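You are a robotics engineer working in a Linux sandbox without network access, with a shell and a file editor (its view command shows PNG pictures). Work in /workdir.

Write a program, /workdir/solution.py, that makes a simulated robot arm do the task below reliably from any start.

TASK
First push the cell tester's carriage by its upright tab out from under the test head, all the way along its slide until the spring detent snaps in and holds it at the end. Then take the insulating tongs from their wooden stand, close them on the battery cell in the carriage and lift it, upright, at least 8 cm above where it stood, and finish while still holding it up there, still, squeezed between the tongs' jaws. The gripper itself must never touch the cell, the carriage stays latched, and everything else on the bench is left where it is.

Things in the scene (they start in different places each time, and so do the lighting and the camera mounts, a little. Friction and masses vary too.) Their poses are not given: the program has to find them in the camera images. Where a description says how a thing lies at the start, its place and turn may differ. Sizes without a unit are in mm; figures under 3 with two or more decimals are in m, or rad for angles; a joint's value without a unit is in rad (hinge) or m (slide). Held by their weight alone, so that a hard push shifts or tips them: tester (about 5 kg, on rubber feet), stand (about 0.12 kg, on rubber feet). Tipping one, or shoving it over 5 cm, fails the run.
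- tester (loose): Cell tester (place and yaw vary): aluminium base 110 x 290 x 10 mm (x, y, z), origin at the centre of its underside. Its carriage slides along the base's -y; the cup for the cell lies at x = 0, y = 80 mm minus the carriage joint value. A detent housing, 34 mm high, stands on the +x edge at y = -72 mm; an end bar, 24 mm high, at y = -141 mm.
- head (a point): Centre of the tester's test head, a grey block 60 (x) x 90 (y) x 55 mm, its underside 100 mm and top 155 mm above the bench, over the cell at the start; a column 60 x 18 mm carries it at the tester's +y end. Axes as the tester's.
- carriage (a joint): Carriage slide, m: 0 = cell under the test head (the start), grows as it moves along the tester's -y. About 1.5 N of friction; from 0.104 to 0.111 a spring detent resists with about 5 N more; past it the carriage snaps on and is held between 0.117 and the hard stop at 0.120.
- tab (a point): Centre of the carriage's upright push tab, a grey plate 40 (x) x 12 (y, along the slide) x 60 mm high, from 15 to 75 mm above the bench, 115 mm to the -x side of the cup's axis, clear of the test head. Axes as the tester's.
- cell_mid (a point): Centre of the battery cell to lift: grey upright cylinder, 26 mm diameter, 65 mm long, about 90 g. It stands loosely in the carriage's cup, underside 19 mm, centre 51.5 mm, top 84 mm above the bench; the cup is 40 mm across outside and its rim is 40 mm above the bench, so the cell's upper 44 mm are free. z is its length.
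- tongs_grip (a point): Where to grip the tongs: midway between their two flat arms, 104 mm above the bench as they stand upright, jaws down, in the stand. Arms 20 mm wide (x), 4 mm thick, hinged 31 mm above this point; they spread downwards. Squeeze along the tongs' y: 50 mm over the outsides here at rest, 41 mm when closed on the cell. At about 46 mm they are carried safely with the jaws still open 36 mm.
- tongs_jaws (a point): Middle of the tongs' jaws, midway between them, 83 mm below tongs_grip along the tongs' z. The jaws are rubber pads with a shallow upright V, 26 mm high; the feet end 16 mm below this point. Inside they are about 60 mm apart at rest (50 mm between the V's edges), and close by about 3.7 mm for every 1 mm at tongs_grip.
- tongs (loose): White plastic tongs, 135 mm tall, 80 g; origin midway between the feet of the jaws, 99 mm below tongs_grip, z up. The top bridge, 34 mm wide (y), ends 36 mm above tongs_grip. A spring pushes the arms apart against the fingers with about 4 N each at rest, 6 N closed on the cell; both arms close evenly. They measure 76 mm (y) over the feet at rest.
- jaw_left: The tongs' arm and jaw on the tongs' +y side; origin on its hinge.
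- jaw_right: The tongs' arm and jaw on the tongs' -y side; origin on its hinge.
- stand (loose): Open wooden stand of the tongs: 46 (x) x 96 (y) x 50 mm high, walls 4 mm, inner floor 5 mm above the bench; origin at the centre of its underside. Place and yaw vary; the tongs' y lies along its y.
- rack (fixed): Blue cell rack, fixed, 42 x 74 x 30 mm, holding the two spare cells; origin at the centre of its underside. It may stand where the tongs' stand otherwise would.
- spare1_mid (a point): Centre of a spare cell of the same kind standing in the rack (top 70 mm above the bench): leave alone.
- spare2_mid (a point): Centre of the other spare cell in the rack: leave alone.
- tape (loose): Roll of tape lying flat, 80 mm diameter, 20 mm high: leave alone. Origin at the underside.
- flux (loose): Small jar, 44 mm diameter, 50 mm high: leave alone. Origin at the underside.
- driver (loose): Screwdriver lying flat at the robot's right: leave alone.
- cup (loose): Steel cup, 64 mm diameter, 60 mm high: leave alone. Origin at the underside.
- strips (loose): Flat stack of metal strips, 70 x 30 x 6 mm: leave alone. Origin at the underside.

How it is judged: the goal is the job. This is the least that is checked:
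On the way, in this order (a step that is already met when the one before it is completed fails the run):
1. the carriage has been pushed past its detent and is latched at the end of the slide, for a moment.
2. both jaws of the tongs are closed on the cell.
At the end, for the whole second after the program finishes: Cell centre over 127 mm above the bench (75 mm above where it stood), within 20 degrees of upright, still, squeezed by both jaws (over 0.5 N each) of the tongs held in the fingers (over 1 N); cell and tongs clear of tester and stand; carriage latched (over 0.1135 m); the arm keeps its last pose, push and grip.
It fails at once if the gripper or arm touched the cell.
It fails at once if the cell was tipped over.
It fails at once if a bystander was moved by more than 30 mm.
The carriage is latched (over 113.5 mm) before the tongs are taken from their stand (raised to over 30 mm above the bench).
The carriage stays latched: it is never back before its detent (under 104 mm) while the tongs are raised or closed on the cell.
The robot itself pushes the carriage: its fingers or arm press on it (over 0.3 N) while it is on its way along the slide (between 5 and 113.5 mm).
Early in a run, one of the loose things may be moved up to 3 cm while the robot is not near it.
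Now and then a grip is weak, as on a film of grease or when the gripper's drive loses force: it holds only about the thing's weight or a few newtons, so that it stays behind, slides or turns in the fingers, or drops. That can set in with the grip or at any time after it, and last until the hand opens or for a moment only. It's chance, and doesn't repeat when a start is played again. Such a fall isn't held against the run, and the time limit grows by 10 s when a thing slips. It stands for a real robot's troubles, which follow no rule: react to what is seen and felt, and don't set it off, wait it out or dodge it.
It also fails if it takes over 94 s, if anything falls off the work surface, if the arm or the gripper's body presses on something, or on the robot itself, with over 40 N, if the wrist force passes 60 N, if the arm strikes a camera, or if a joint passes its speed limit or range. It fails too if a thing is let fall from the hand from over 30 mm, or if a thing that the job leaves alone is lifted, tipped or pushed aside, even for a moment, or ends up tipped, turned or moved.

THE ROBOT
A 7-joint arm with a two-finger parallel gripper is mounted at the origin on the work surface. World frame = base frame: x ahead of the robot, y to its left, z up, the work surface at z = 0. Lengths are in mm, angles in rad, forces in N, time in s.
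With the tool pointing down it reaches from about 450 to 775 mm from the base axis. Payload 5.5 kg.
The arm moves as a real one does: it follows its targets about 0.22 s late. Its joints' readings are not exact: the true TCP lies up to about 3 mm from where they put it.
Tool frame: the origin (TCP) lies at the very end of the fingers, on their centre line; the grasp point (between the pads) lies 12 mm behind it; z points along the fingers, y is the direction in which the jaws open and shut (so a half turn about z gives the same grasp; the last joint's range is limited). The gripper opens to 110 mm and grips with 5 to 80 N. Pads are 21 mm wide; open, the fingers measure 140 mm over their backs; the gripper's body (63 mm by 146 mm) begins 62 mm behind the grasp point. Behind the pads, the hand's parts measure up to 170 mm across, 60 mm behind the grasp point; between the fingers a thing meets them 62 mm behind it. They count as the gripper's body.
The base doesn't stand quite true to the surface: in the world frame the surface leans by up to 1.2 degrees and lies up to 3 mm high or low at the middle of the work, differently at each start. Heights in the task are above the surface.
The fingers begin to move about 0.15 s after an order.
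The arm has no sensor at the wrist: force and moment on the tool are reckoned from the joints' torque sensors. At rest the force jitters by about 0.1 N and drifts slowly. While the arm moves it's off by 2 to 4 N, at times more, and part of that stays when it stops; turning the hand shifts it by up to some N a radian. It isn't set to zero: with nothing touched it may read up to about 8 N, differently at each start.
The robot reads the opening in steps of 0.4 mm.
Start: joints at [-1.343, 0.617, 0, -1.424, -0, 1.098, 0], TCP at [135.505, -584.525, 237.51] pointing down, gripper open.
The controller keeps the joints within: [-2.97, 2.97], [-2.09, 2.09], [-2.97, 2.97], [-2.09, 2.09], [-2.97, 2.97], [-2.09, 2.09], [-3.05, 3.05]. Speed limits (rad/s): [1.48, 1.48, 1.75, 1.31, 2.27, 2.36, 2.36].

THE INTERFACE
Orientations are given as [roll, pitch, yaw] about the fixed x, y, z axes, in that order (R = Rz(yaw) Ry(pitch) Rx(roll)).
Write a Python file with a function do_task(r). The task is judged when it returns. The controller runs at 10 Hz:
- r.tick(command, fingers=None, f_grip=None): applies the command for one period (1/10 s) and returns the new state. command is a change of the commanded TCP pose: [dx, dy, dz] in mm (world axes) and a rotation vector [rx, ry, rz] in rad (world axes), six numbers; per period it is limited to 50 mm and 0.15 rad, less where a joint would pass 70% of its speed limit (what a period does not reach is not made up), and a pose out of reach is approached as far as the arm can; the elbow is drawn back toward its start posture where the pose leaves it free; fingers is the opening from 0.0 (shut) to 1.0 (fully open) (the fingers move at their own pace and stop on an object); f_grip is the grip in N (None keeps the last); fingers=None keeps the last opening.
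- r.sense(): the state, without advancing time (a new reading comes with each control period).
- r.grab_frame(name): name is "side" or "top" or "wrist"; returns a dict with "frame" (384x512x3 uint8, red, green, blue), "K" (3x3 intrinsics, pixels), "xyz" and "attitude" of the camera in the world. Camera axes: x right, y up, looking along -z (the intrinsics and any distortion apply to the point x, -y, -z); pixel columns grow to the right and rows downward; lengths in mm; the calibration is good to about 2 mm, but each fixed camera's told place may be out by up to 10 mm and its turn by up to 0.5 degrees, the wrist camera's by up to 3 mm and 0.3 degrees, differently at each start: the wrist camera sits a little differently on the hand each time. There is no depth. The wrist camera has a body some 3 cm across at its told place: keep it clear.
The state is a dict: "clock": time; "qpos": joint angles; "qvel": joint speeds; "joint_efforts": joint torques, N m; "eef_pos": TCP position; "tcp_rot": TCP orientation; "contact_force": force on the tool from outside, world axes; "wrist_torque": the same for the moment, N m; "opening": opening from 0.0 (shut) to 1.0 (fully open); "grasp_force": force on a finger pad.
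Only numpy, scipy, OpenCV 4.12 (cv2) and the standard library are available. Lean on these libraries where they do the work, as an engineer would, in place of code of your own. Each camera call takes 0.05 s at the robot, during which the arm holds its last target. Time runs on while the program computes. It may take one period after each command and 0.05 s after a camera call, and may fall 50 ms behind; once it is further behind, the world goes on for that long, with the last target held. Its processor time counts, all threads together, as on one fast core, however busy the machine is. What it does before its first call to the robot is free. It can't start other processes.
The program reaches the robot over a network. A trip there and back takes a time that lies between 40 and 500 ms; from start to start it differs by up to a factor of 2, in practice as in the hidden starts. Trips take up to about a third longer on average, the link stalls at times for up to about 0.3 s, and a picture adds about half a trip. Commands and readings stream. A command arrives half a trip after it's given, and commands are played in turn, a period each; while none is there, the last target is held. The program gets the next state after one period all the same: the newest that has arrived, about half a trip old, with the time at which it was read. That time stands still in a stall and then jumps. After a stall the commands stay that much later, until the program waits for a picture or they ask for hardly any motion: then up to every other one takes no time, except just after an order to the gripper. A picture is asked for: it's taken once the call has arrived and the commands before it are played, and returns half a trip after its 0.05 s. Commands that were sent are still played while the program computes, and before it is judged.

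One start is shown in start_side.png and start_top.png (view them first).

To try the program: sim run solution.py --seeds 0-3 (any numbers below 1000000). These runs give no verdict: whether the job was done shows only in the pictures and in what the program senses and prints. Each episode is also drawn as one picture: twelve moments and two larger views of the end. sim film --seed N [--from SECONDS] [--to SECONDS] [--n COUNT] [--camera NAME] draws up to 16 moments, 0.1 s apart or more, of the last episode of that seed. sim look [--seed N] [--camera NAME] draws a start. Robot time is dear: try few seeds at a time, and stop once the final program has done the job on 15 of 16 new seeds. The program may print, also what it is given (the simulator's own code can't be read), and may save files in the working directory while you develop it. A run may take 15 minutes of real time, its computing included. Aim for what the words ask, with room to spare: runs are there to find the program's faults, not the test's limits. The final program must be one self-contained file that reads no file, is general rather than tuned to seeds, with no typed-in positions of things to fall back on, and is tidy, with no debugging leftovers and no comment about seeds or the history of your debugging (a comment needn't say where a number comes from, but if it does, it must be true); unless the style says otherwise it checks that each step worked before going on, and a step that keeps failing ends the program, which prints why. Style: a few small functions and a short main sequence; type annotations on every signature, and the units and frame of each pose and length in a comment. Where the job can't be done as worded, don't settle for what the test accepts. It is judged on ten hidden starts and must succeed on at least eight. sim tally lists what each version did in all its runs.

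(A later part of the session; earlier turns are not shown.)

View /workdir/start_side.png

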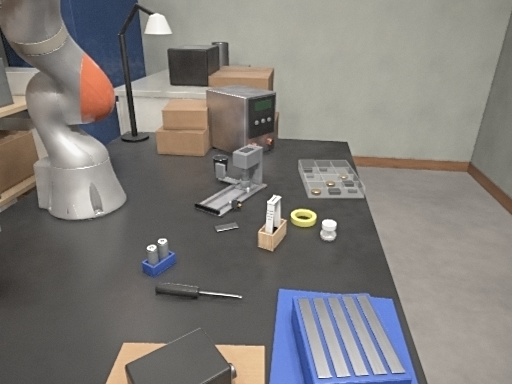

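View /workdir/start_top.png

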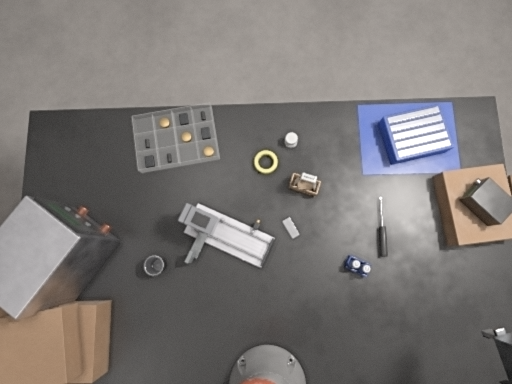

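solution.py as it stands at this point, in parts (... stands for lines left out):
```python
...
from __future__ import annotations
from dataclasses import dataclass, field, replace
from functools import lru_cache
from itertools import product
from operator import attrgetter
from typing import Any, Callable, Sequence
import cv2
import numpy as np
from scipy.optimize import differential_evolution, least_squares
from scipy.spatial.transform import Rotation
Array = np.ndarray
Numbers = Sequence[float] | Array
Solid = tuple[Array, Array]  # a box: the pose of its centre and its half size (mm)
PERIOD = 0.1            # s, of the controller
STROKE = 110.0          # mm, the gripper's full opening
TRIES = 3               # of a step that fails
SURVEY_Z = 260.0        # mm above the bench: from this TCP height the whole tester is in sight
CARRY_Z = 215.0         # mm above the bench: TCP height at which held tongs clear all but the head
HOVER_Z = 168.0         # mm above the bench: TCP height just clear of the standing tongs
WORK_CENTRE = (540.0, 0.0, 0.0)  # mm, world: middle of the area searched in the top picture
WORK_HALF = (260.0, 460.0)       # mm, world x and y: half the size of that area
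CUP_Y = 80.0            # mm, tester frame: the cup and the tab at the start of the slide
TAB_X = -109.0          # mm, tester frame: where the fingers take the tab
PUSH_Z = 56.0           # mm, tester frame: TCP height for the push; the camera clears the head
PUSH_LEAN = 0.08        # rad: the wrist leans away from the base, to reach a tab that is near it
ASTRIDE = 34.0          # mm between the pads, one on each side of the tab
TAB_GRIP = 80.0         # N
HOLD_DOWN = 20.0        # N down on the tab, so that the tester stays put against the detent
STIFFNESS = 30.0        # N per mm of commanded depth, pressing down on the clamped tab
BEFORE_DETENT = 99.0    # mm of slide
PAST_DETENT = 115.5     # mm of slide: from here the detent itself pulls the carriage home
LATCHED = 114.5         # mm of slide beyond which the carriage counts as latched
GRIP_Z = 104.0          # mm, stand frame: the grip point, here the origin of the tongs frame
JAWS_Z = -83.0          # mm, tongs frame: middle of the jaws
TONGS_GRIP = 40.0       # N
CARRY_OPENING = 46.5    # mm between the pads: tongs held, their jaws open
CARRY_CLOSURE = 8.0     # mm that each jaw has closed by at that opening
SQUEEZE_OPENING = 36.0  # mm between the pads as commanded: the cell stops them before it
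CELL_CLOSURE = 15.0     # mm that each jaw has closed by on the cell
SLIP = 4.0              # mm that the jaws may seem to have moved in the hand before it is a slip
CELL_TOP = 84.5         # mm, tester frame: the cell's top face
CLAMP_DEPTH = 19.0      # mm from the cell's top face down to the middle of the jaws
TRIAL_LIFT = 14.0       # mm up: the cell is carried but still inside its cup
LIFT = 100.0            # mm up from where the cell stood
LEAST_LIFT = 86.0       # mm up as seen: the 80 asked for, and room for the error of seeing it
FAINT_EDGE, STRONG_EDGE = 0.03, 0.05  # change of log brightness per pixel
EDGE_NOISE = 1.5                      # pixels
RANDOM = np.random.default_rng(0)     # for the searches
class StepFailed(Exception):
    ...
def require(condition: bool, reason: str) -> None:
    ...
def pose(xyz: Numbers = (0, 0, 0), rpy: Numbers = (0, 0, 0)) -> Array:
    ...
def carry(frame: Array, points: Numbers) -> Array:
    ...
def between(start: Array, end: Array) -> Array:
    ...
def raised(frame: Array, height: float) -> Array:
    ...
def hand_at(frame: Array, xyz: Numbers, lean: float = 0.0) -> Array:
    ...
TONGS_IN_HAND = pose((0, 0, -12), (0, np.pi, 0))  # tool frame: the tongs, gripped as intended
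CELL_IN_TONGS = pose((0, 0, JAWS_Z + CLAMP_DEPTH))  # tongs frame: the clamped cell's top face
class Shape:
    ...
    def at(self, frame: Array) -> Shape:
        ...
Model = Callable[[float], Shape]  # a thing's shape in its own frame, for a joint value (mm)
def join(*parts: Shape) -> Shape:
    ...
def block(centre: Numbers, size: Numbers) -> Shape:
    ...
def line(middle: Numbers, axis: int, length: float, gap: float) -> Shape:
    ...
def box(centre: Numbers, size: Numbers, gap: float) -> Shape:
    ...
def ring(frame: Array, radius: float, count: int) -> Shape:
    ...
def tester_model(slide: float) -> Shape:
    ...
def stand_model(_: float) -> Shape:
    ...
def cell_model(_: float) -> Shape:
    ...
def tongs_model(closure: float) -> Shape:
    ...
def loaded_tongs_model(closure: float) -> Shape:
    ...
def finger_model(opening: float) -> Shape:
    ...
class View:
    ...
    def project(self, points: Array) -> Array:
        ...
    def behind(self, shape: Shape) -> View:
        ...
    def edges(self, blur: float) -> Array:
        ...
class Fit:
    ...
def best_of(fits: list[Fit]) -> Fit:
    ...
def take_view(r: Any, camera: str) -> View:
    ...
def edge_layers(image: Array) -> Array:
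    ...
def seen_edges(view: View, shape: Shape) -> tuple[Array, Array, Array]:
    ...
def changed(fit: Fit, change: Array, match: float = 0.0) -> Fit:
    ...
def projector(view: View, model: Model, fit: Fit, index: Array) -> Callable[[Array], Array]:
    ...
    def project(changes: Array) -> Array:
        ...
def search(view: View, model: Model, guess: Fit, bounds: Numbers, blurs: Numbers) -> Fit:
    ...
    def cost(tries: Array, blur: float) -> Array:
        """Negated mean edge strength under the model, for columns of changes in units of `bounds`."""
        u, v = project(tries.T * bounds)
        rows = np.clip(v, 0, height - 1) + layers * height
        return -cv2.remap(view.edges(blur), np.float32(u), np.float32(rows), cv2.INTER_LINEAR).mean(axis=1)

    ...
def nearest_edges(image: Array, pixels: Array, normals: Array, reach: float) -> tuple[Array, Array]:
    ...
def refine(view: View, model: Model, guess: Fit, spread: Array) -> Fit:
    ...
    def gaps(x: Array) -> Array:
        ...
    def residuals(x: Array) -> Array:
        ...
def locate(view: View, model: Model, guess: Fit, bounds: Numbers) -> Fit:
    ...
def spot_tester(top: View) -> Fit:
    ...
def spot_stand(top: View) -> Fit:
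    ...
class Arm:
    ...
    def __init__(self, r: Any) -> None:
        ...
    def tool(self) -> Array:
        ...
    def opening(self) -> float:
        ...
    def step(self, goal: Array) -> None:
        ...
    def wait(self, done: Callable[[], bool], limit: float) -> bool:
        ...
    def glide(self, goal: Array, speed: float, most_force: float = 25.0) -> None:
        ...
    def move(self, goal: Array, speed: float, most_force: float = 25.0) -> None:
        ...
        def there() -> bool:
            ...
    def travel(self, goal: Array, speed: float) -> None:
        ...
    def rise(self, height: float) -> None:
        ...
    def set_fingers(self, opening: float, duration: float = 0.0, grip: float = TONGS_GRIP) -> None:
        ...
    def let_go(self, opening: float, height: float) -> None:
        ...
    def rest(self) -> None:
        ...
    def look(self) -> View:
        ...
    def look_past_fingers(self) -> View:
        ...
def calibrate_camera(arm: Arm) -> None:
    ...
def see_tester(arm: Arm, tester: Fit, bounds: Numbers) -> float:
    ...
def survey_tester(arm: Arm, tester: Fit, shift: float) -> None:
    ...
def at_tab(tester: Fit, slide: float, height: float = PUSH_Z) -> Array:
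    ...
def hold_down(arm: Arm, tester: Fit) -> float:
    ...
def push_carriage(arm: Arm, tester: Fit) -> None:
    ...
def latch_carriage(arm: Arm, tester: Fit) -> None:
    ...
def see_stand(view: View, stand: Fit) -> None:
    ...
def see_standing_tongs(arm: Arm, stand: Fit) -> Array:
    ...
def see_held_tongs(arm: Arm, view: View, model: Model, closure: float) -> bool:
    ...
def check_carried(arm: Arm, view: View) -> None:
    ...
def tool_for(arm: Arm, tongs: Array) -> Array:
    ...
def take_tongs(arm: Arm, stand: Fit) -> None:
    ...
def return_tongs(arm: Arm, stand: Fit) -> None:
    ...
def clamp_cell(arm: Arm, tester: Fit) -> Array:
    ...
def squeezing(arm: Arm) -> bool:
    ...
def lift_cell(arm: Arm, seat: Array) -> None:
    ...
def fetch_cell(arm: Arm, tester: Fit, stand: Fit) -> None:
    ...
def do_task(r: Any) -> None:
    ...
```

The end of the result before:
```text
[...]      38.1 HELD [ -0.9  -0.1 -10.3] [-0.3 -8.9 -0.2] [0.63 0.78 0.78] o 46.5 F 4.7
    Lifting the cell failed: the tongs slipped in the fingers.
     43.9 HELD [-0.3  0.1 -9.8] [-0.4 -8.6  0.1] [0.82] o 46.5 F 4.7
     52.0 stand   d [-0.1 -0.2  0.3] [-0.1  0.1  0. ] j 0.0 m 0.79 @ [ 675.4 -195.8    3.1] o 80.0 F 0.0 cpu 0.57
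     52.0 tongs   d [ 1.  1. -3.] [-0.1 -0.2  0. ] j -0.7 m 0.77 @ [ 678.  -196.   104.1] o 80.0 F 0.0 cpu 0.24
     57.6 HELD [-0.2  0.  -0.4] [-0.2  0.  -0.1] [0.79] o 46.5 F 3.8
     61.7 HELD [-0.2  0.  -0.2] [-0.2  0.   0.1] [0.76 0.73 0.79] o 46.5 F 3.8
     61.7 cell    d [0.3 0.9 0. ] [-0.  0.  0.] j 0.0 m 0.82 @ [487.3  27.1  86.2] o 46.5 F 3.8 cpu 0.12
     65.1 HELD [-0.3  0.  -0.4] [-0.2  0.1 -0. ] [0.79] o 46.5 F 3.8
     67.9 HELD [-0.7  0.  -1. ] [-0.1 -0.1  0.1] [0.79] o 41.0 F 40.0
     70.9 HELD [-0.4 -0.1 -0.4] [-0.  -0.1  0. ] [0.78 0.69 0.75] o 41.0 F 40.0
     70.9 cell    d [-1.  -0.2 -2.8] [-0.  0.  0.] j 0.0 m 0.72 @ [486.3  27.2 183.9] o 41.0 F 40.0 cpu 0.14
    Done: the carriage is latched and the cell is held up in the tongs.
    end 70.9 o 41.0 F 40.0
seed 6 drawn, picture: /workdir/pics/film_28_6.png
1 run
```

```bash
cd /workdir; python3 - <<'E'
s=open('solution.py').read()
a='''        return -cv2.remap(view.edges(blur), np.float32(u), np.float32(rows), cv2.INTER_LINEAR).mean(axis=1)'''
assert a in s
s=s.replace(a,'''        strength = cv2.remap(view.edges(blur), np.float32(u), np.float32(rows), cv2.INTER_LINEAR)
        return -strength.mean(axis=1)''')
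open('solution.py','w').write(s)
E
grep -E "^\s*def " solution.py | awk '{print $2}' | cut -d'(' -f1 | sort | uniq -d; sim run solution.py --seeds 200-207
```

```text
project
seed 200: ran (51.3 s, 4.4 s of it while the program computed)
  peaks (forces smoothed over 0.04 s; joint_speed as a share of its limit): {'wrist_N': 21.87, 'joint_speed': 0.38}
  printed:
    Done: the carriage is latched and the cell is held up in the tongs.
seed 201: ran (49.26 s, 3.94 s of it while the program computed)
  peaks (forces smoothed over 0.04 s; joint_speed as a share of its limit): {'wrist_N': 25.12, 'joint_speed': 0.4}
  printed:
    Done: the carriage is latched and the cell is held up in the tongs.
seed 202: ran (47.84 s, 4.06 s of it while the program computed)
  peaks (forces smoothed over 0.04 s; joint_speed as a share of its limit): {'wrist_N': 21.63, 'joint_speed': 0.39}
  printed:
    Done: the carriage is latched and the cell is held up in the tongs.
seed 203: ran (52.16 s, 4.43 s of it while the program computed)
  peaks (forces smoothed over 0.04 s; joint_speed as a share of its limit): {'wrist_N': 19.97, 'joint_speed': 0.38}
  printed:
    Done: the carriage is latched and the cell is held up in the tongs.
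seed 204: ran (47.93 s, 4.28 s of it while the program computed)
  peaks (forces smoothed over 0.04 s; joint_speed as a share of its limit): {'wrist_N': 24.67, 'joint_speed': 0.55}
  printed:
    Done: the carriage is latched and the cell is held up in the tongs.
seed 205: ran (49.03 s, 4.83 s of it while the program computed)
  peaks (forces smoothed over 0.04 s; joint_speed as a share of its limit): {'wrist_N': 23.04, 'joint_speed': 0.42}
  printed:
    Done: the carriage is latched and the cell is held up in the tongs.
seed 206: ran (48.9 s, 4.16 s of it while the program computed)
  peaks (forces smoothed over 0.04 s; joint_speed as a share of its limit): {'wrist_N': 27.23, 'joint_speed': 0.39}
  printed:
    Done: the carriage is latched and the cell is held up in the tongs.
seed 207: ran (46.03 s, 4.35 s of it while the program computed)
  peaks (forces smoothed over 0.04 s; joint_speed as a share of its limit): {'wrist_N': 24.9, 'joint_speed': 0.57}
  printed:
    Done: the carriage is latched and the cell is held up in the tongs.
seed 200 drawn, picture: /workdir/pics/film_36_200.png
seed 201 drawn, picture: /workdir/pics/film_36_201.png
seed 202 drawn, picture: /workdir/pics/film_36_202.png
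seed 203 drawn, picture: /workdir/pics/film_36_203.png
seed 204 drawn, picture: /workdir/pics/film_36_204.png
seed 205 drawn, picture: /workdir/pics/film_36_205.png
seed 206 drawn, picture: /workdir/pics/film_36_206.png
seed 207 drawn, picture: /workdir/pics/film_36_207.png
8 run
```

```bash
cd /workdir; cat > ends.py <<'E'
import cv2,sys,numpy as np
ims=[]
for n in sys.argv[1:]:
    f=cv2.imread(n); a=cv2.resize(f[40:190,70:270],None,fx=2,fy=2,interpolation=cv2.INTER_CUBIC); b=cv2.resize(f[490:640,970:1170],None,fx=2,fy=2,interpolation=cv2.INTER_CUBIC)
    ims.append(np.hstack([a,b,f[725:1025,150:450]]))
cv2.imwrite('m.png',np.vstack([np.hstack(ims[i:i+2]) for i in range(0,len(ims),2)]))
E
python3 ends.py pics/film_36_20*.png
```

View /workdir/m.png

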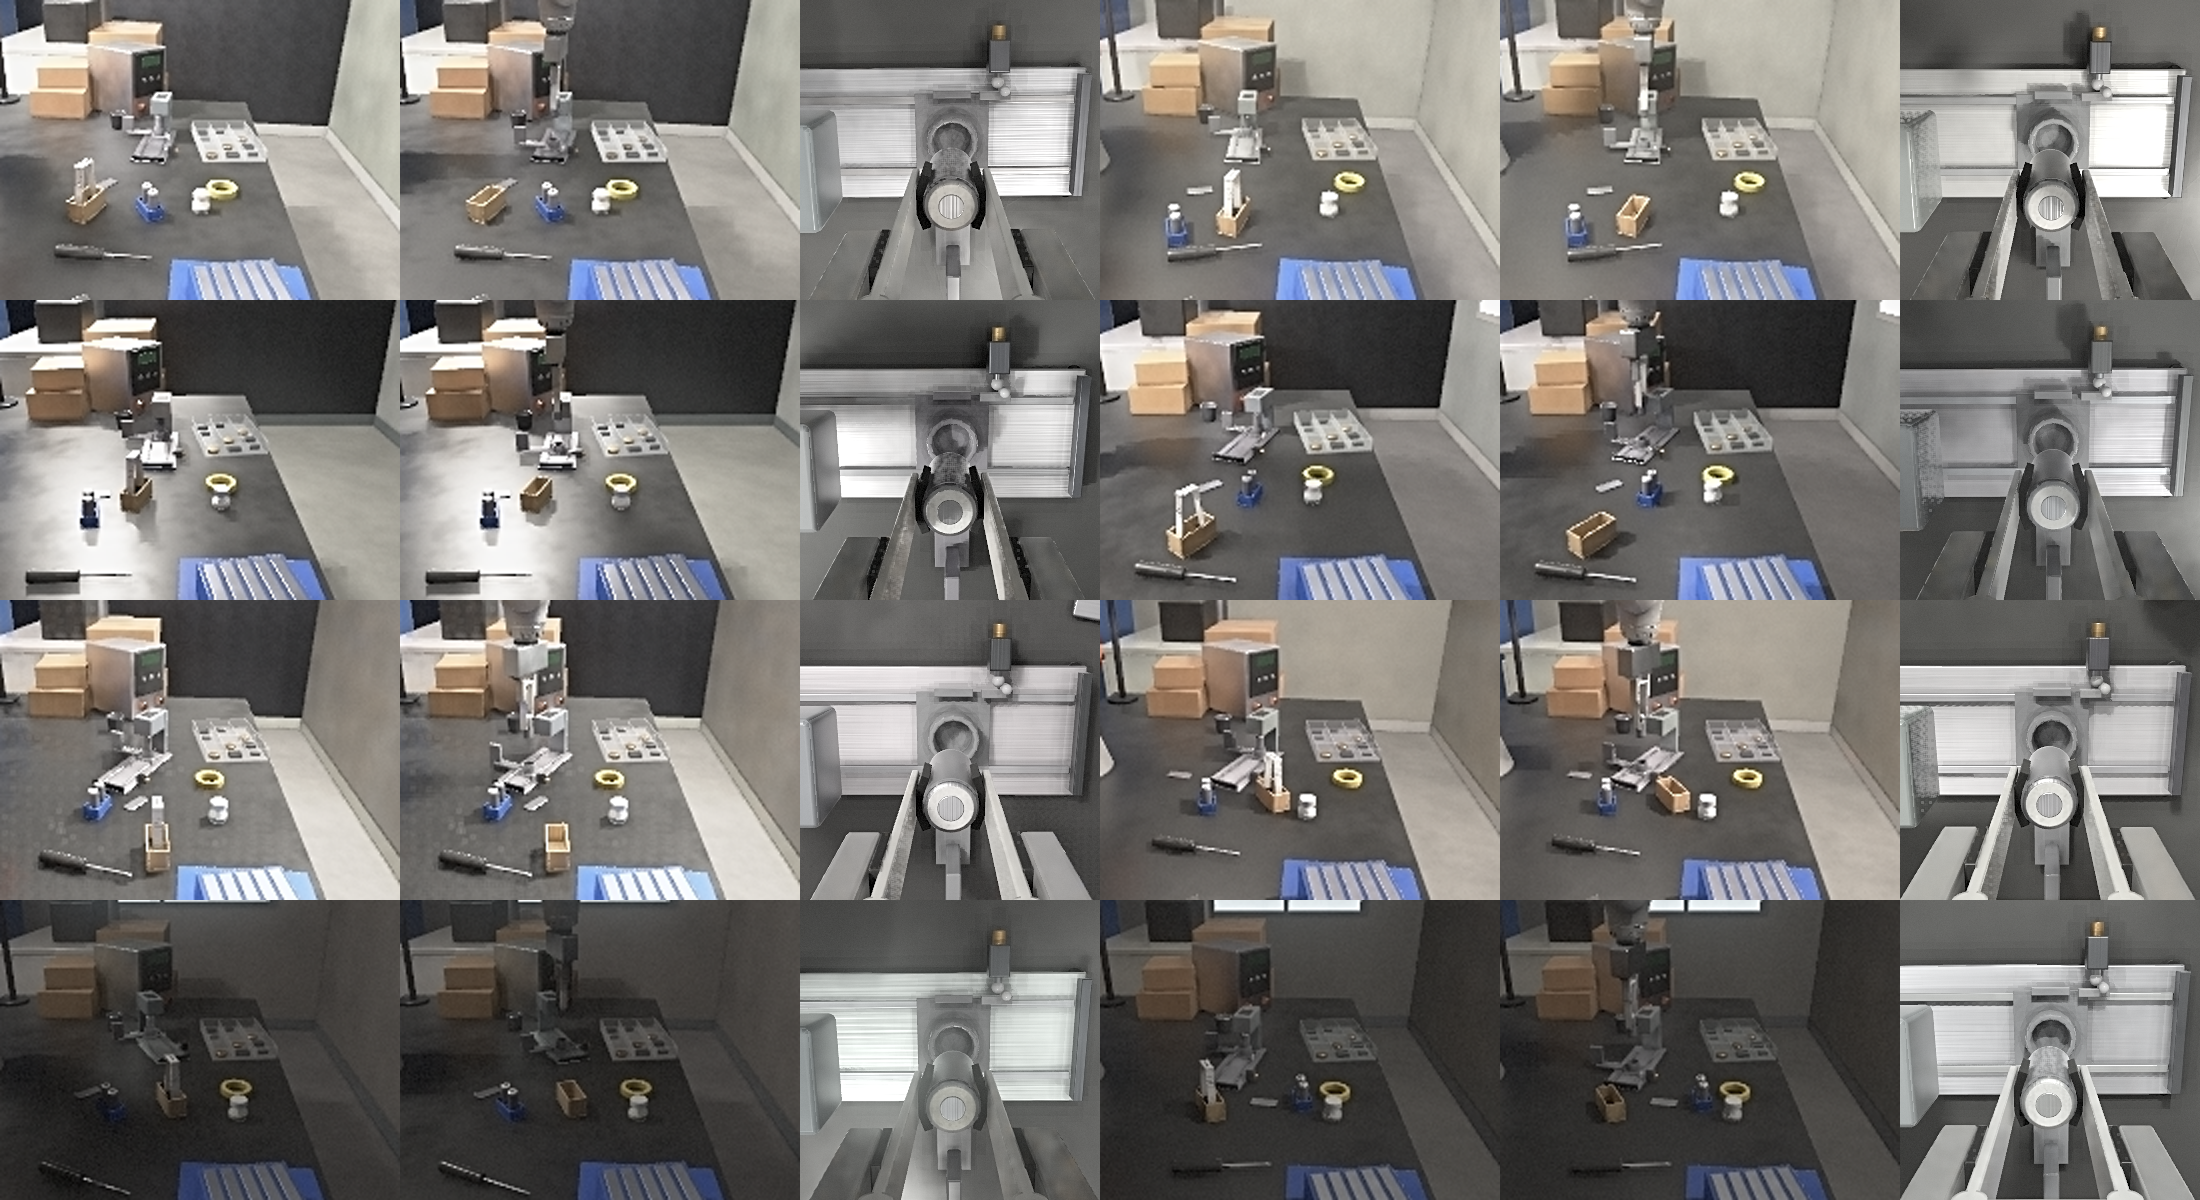

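```bash
cd /workdir; sim run solution.py --seeds 208-215 | grep -v drawn; python3 ends.py $(ls pics/film_*_20[89].png pics/film_*_21[0-5].png)
```

View /workdir/m.png

```text
seed 208: ran (50.13 s, 4.54 s of it while the program computed)
  peaks (forces smoothed over 0.04 s; joint_speed as a share of its limit): {'wrist_N': 19.96, 'joint_speed': 0.38}
  printed:
    Done: the carriage is latched and the cell is held up in the tongs.
seed 209: ran (48.95 s, 4.44 s of it while the program computed)
  peaks (forces smoothed over 0.04 s; joint_speed as a share of its limit): {'wrist_N': 26.81, 'joint_speed': 0.42}
  printed:
    Done: the carriage is latched and the cell is held up in the tongs.
seed 210: ran (51.9 s, 4.17 s of it while the program computed)
  peaks (forces smoothed over 0.04 s; joint_speed as a share of its limit): {'wrist_N': 26.54, 'joint_speed': 0.37}
  printed:
    Done: the carriage is latched and the cell is held up in the tongs.
seed 211: ran (50.29 s, 4.78 s of it while the program computed)
  peaks (forces smoothed over 0.04 s; joint_speed as a share of its limit): {'wrist_N': 27.62, 'joint_speed': 0.4}
  printed:
    Done: the carriage is latched and the cell is held up in the tongs.
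seed 212: ran (47.39 s, 4.09 s of it while the program computed)
  peaks (forces smoothed over 0.04 s; joint_speed as a share of its limit): {'wrist_N': 22.38, 'joint_speed': 0.43}
  printed:
    Done: the carriage is latched and the cell is held up in the tongs.
seed 213: ran (47.0 s, 4.01 s of it while the program computed)
  peaks (forces smoothed over 0.04 s; joint_speed as a share of its limit): {'wrist_N': 25.1, 'joint_speed': 0.43}
  printed:
    Done: the carriage is latched and the cell is held up in the tongs.
seed 214: ran (47.42 s, 4.27 s of it while the program computed)
  peaks (forces smoothed over 0.04 s; joint_speed as a share of its limit): {'wrist_N': 23.07, 'joint_speed': 0.38}
  printed:
    Done: the carriage is latched and the cell is held up in the tongs.
seed 215: ran (51.19 s, 4.47 s of it while the program computed)
  peaks (forces smoothed over 0.04 s; joint_speed as a share of its limit): {'wrist_N': 29.65, 'joint_speed': 0.38}
  printed:
    Done: the carriage is latched and the cell is held up in the tongs.
8 run
```

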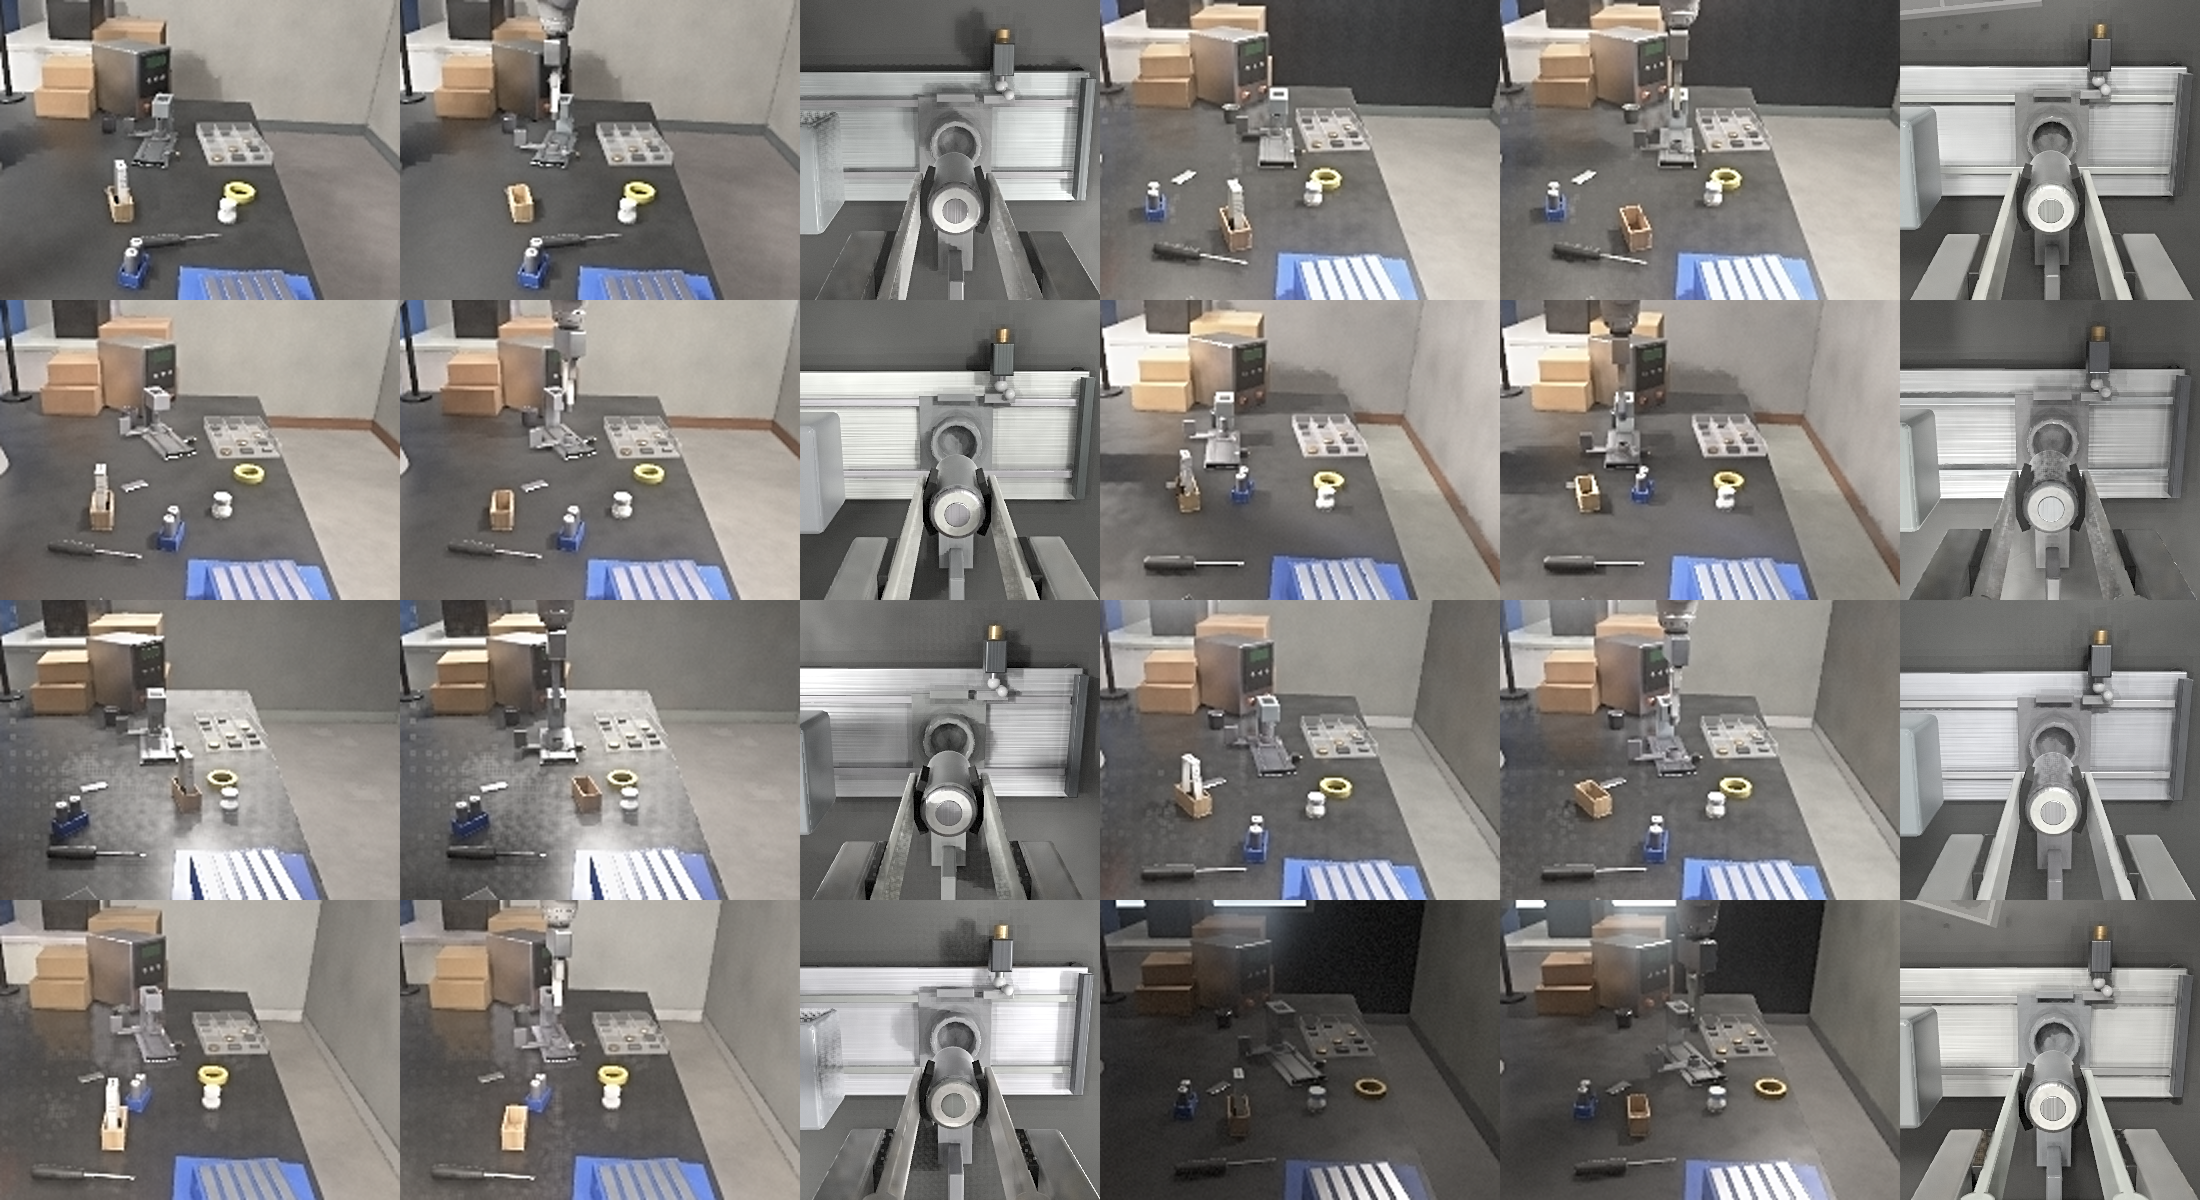

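```bash
cd /workdir && sim tally | tail -80; ls -l solution.py; sha256sum solution.py; md5sum solution.py; python3 -m py_compile solution.py && echo compiles; grep -n -i -E "seed|open\(|imwrite|np\.save|debug" solution.py
```

```text
versions 1-5: 7 runs
version 6, exA.py: 2 runs, on seeds 2-3; peak wrist force 23 N, highest fall 0 mm, largest shift of a thing to be left alone 0 mm
version 7, exA.py: 2 runs, on seeds 2-3; peak wrist force 50 N, highest fall 0 mm, largest shift of a thing to be left alone 0 mm
version 8, logged.py: 4 runs, on seeds 2-5; peak wrist force 27 N, highest fall 0 mm, largest shift of a thing to be left alone 0 mm
version 9, logged.py: 6 runs, on seeds 100-105; peak wrist force 26 N, highest fall 0 mm, largest shift of a thing to be left alone 0 mm
version 10, exB.py: 1 runs, on seeds 102; peak wrist force 2 N, highest fall 0 mm, largest shift of a thing to be left alone 0 mm
version 11, fFA.py: 1 runs, on seeds 100; peak wrist force 21 N, highest fall 0 mm, largest shift of a thing to be left alone 0 mm
version 12, fB.py: 1 runs, on seeds 103; peak wrist force 25 N, highest fall 0 mm, largest shift of a thing to be left alone 0 mm
version 13, fD.py: 1 runs, on seeds 101; peak wrist force 26 N, highest fall 1 mm, largest shift of a thing to be left alone 0 mm
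version 14, fG.py: 1 runs, on seeds 104; peak wrist force 19 N, highest fall 1 mm, largest shift of a thing to be left alone 0 mm
version 15, fE.py: 1 runs, on seeds 105; peak wrist force 26 N, highest fall 55 mm, largest shift of a thing to be left alone 0 mm
version 16, fB.py: 1 runs, on seeds 6; peak wrist force 28 N, highest fall 0 mm, largest shift of a thing to be left alone 0 mm
version 17, solution.py as it stands: 16 runs, on seeds 200-215; peak wrist force 30 N, highest fall 0 mm, largest shift of a thing to be left alone 0 mm
-rw-r--r-- 1 agent agent 37967 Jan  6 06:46 solution.py
a3ada2e7250ff8e834668eddef697803886a84e72a53583381a464b66bfcc00d  solution.py
6eb1742ccb287e72d83d75bae1da5c61  solution.py
compiles
```

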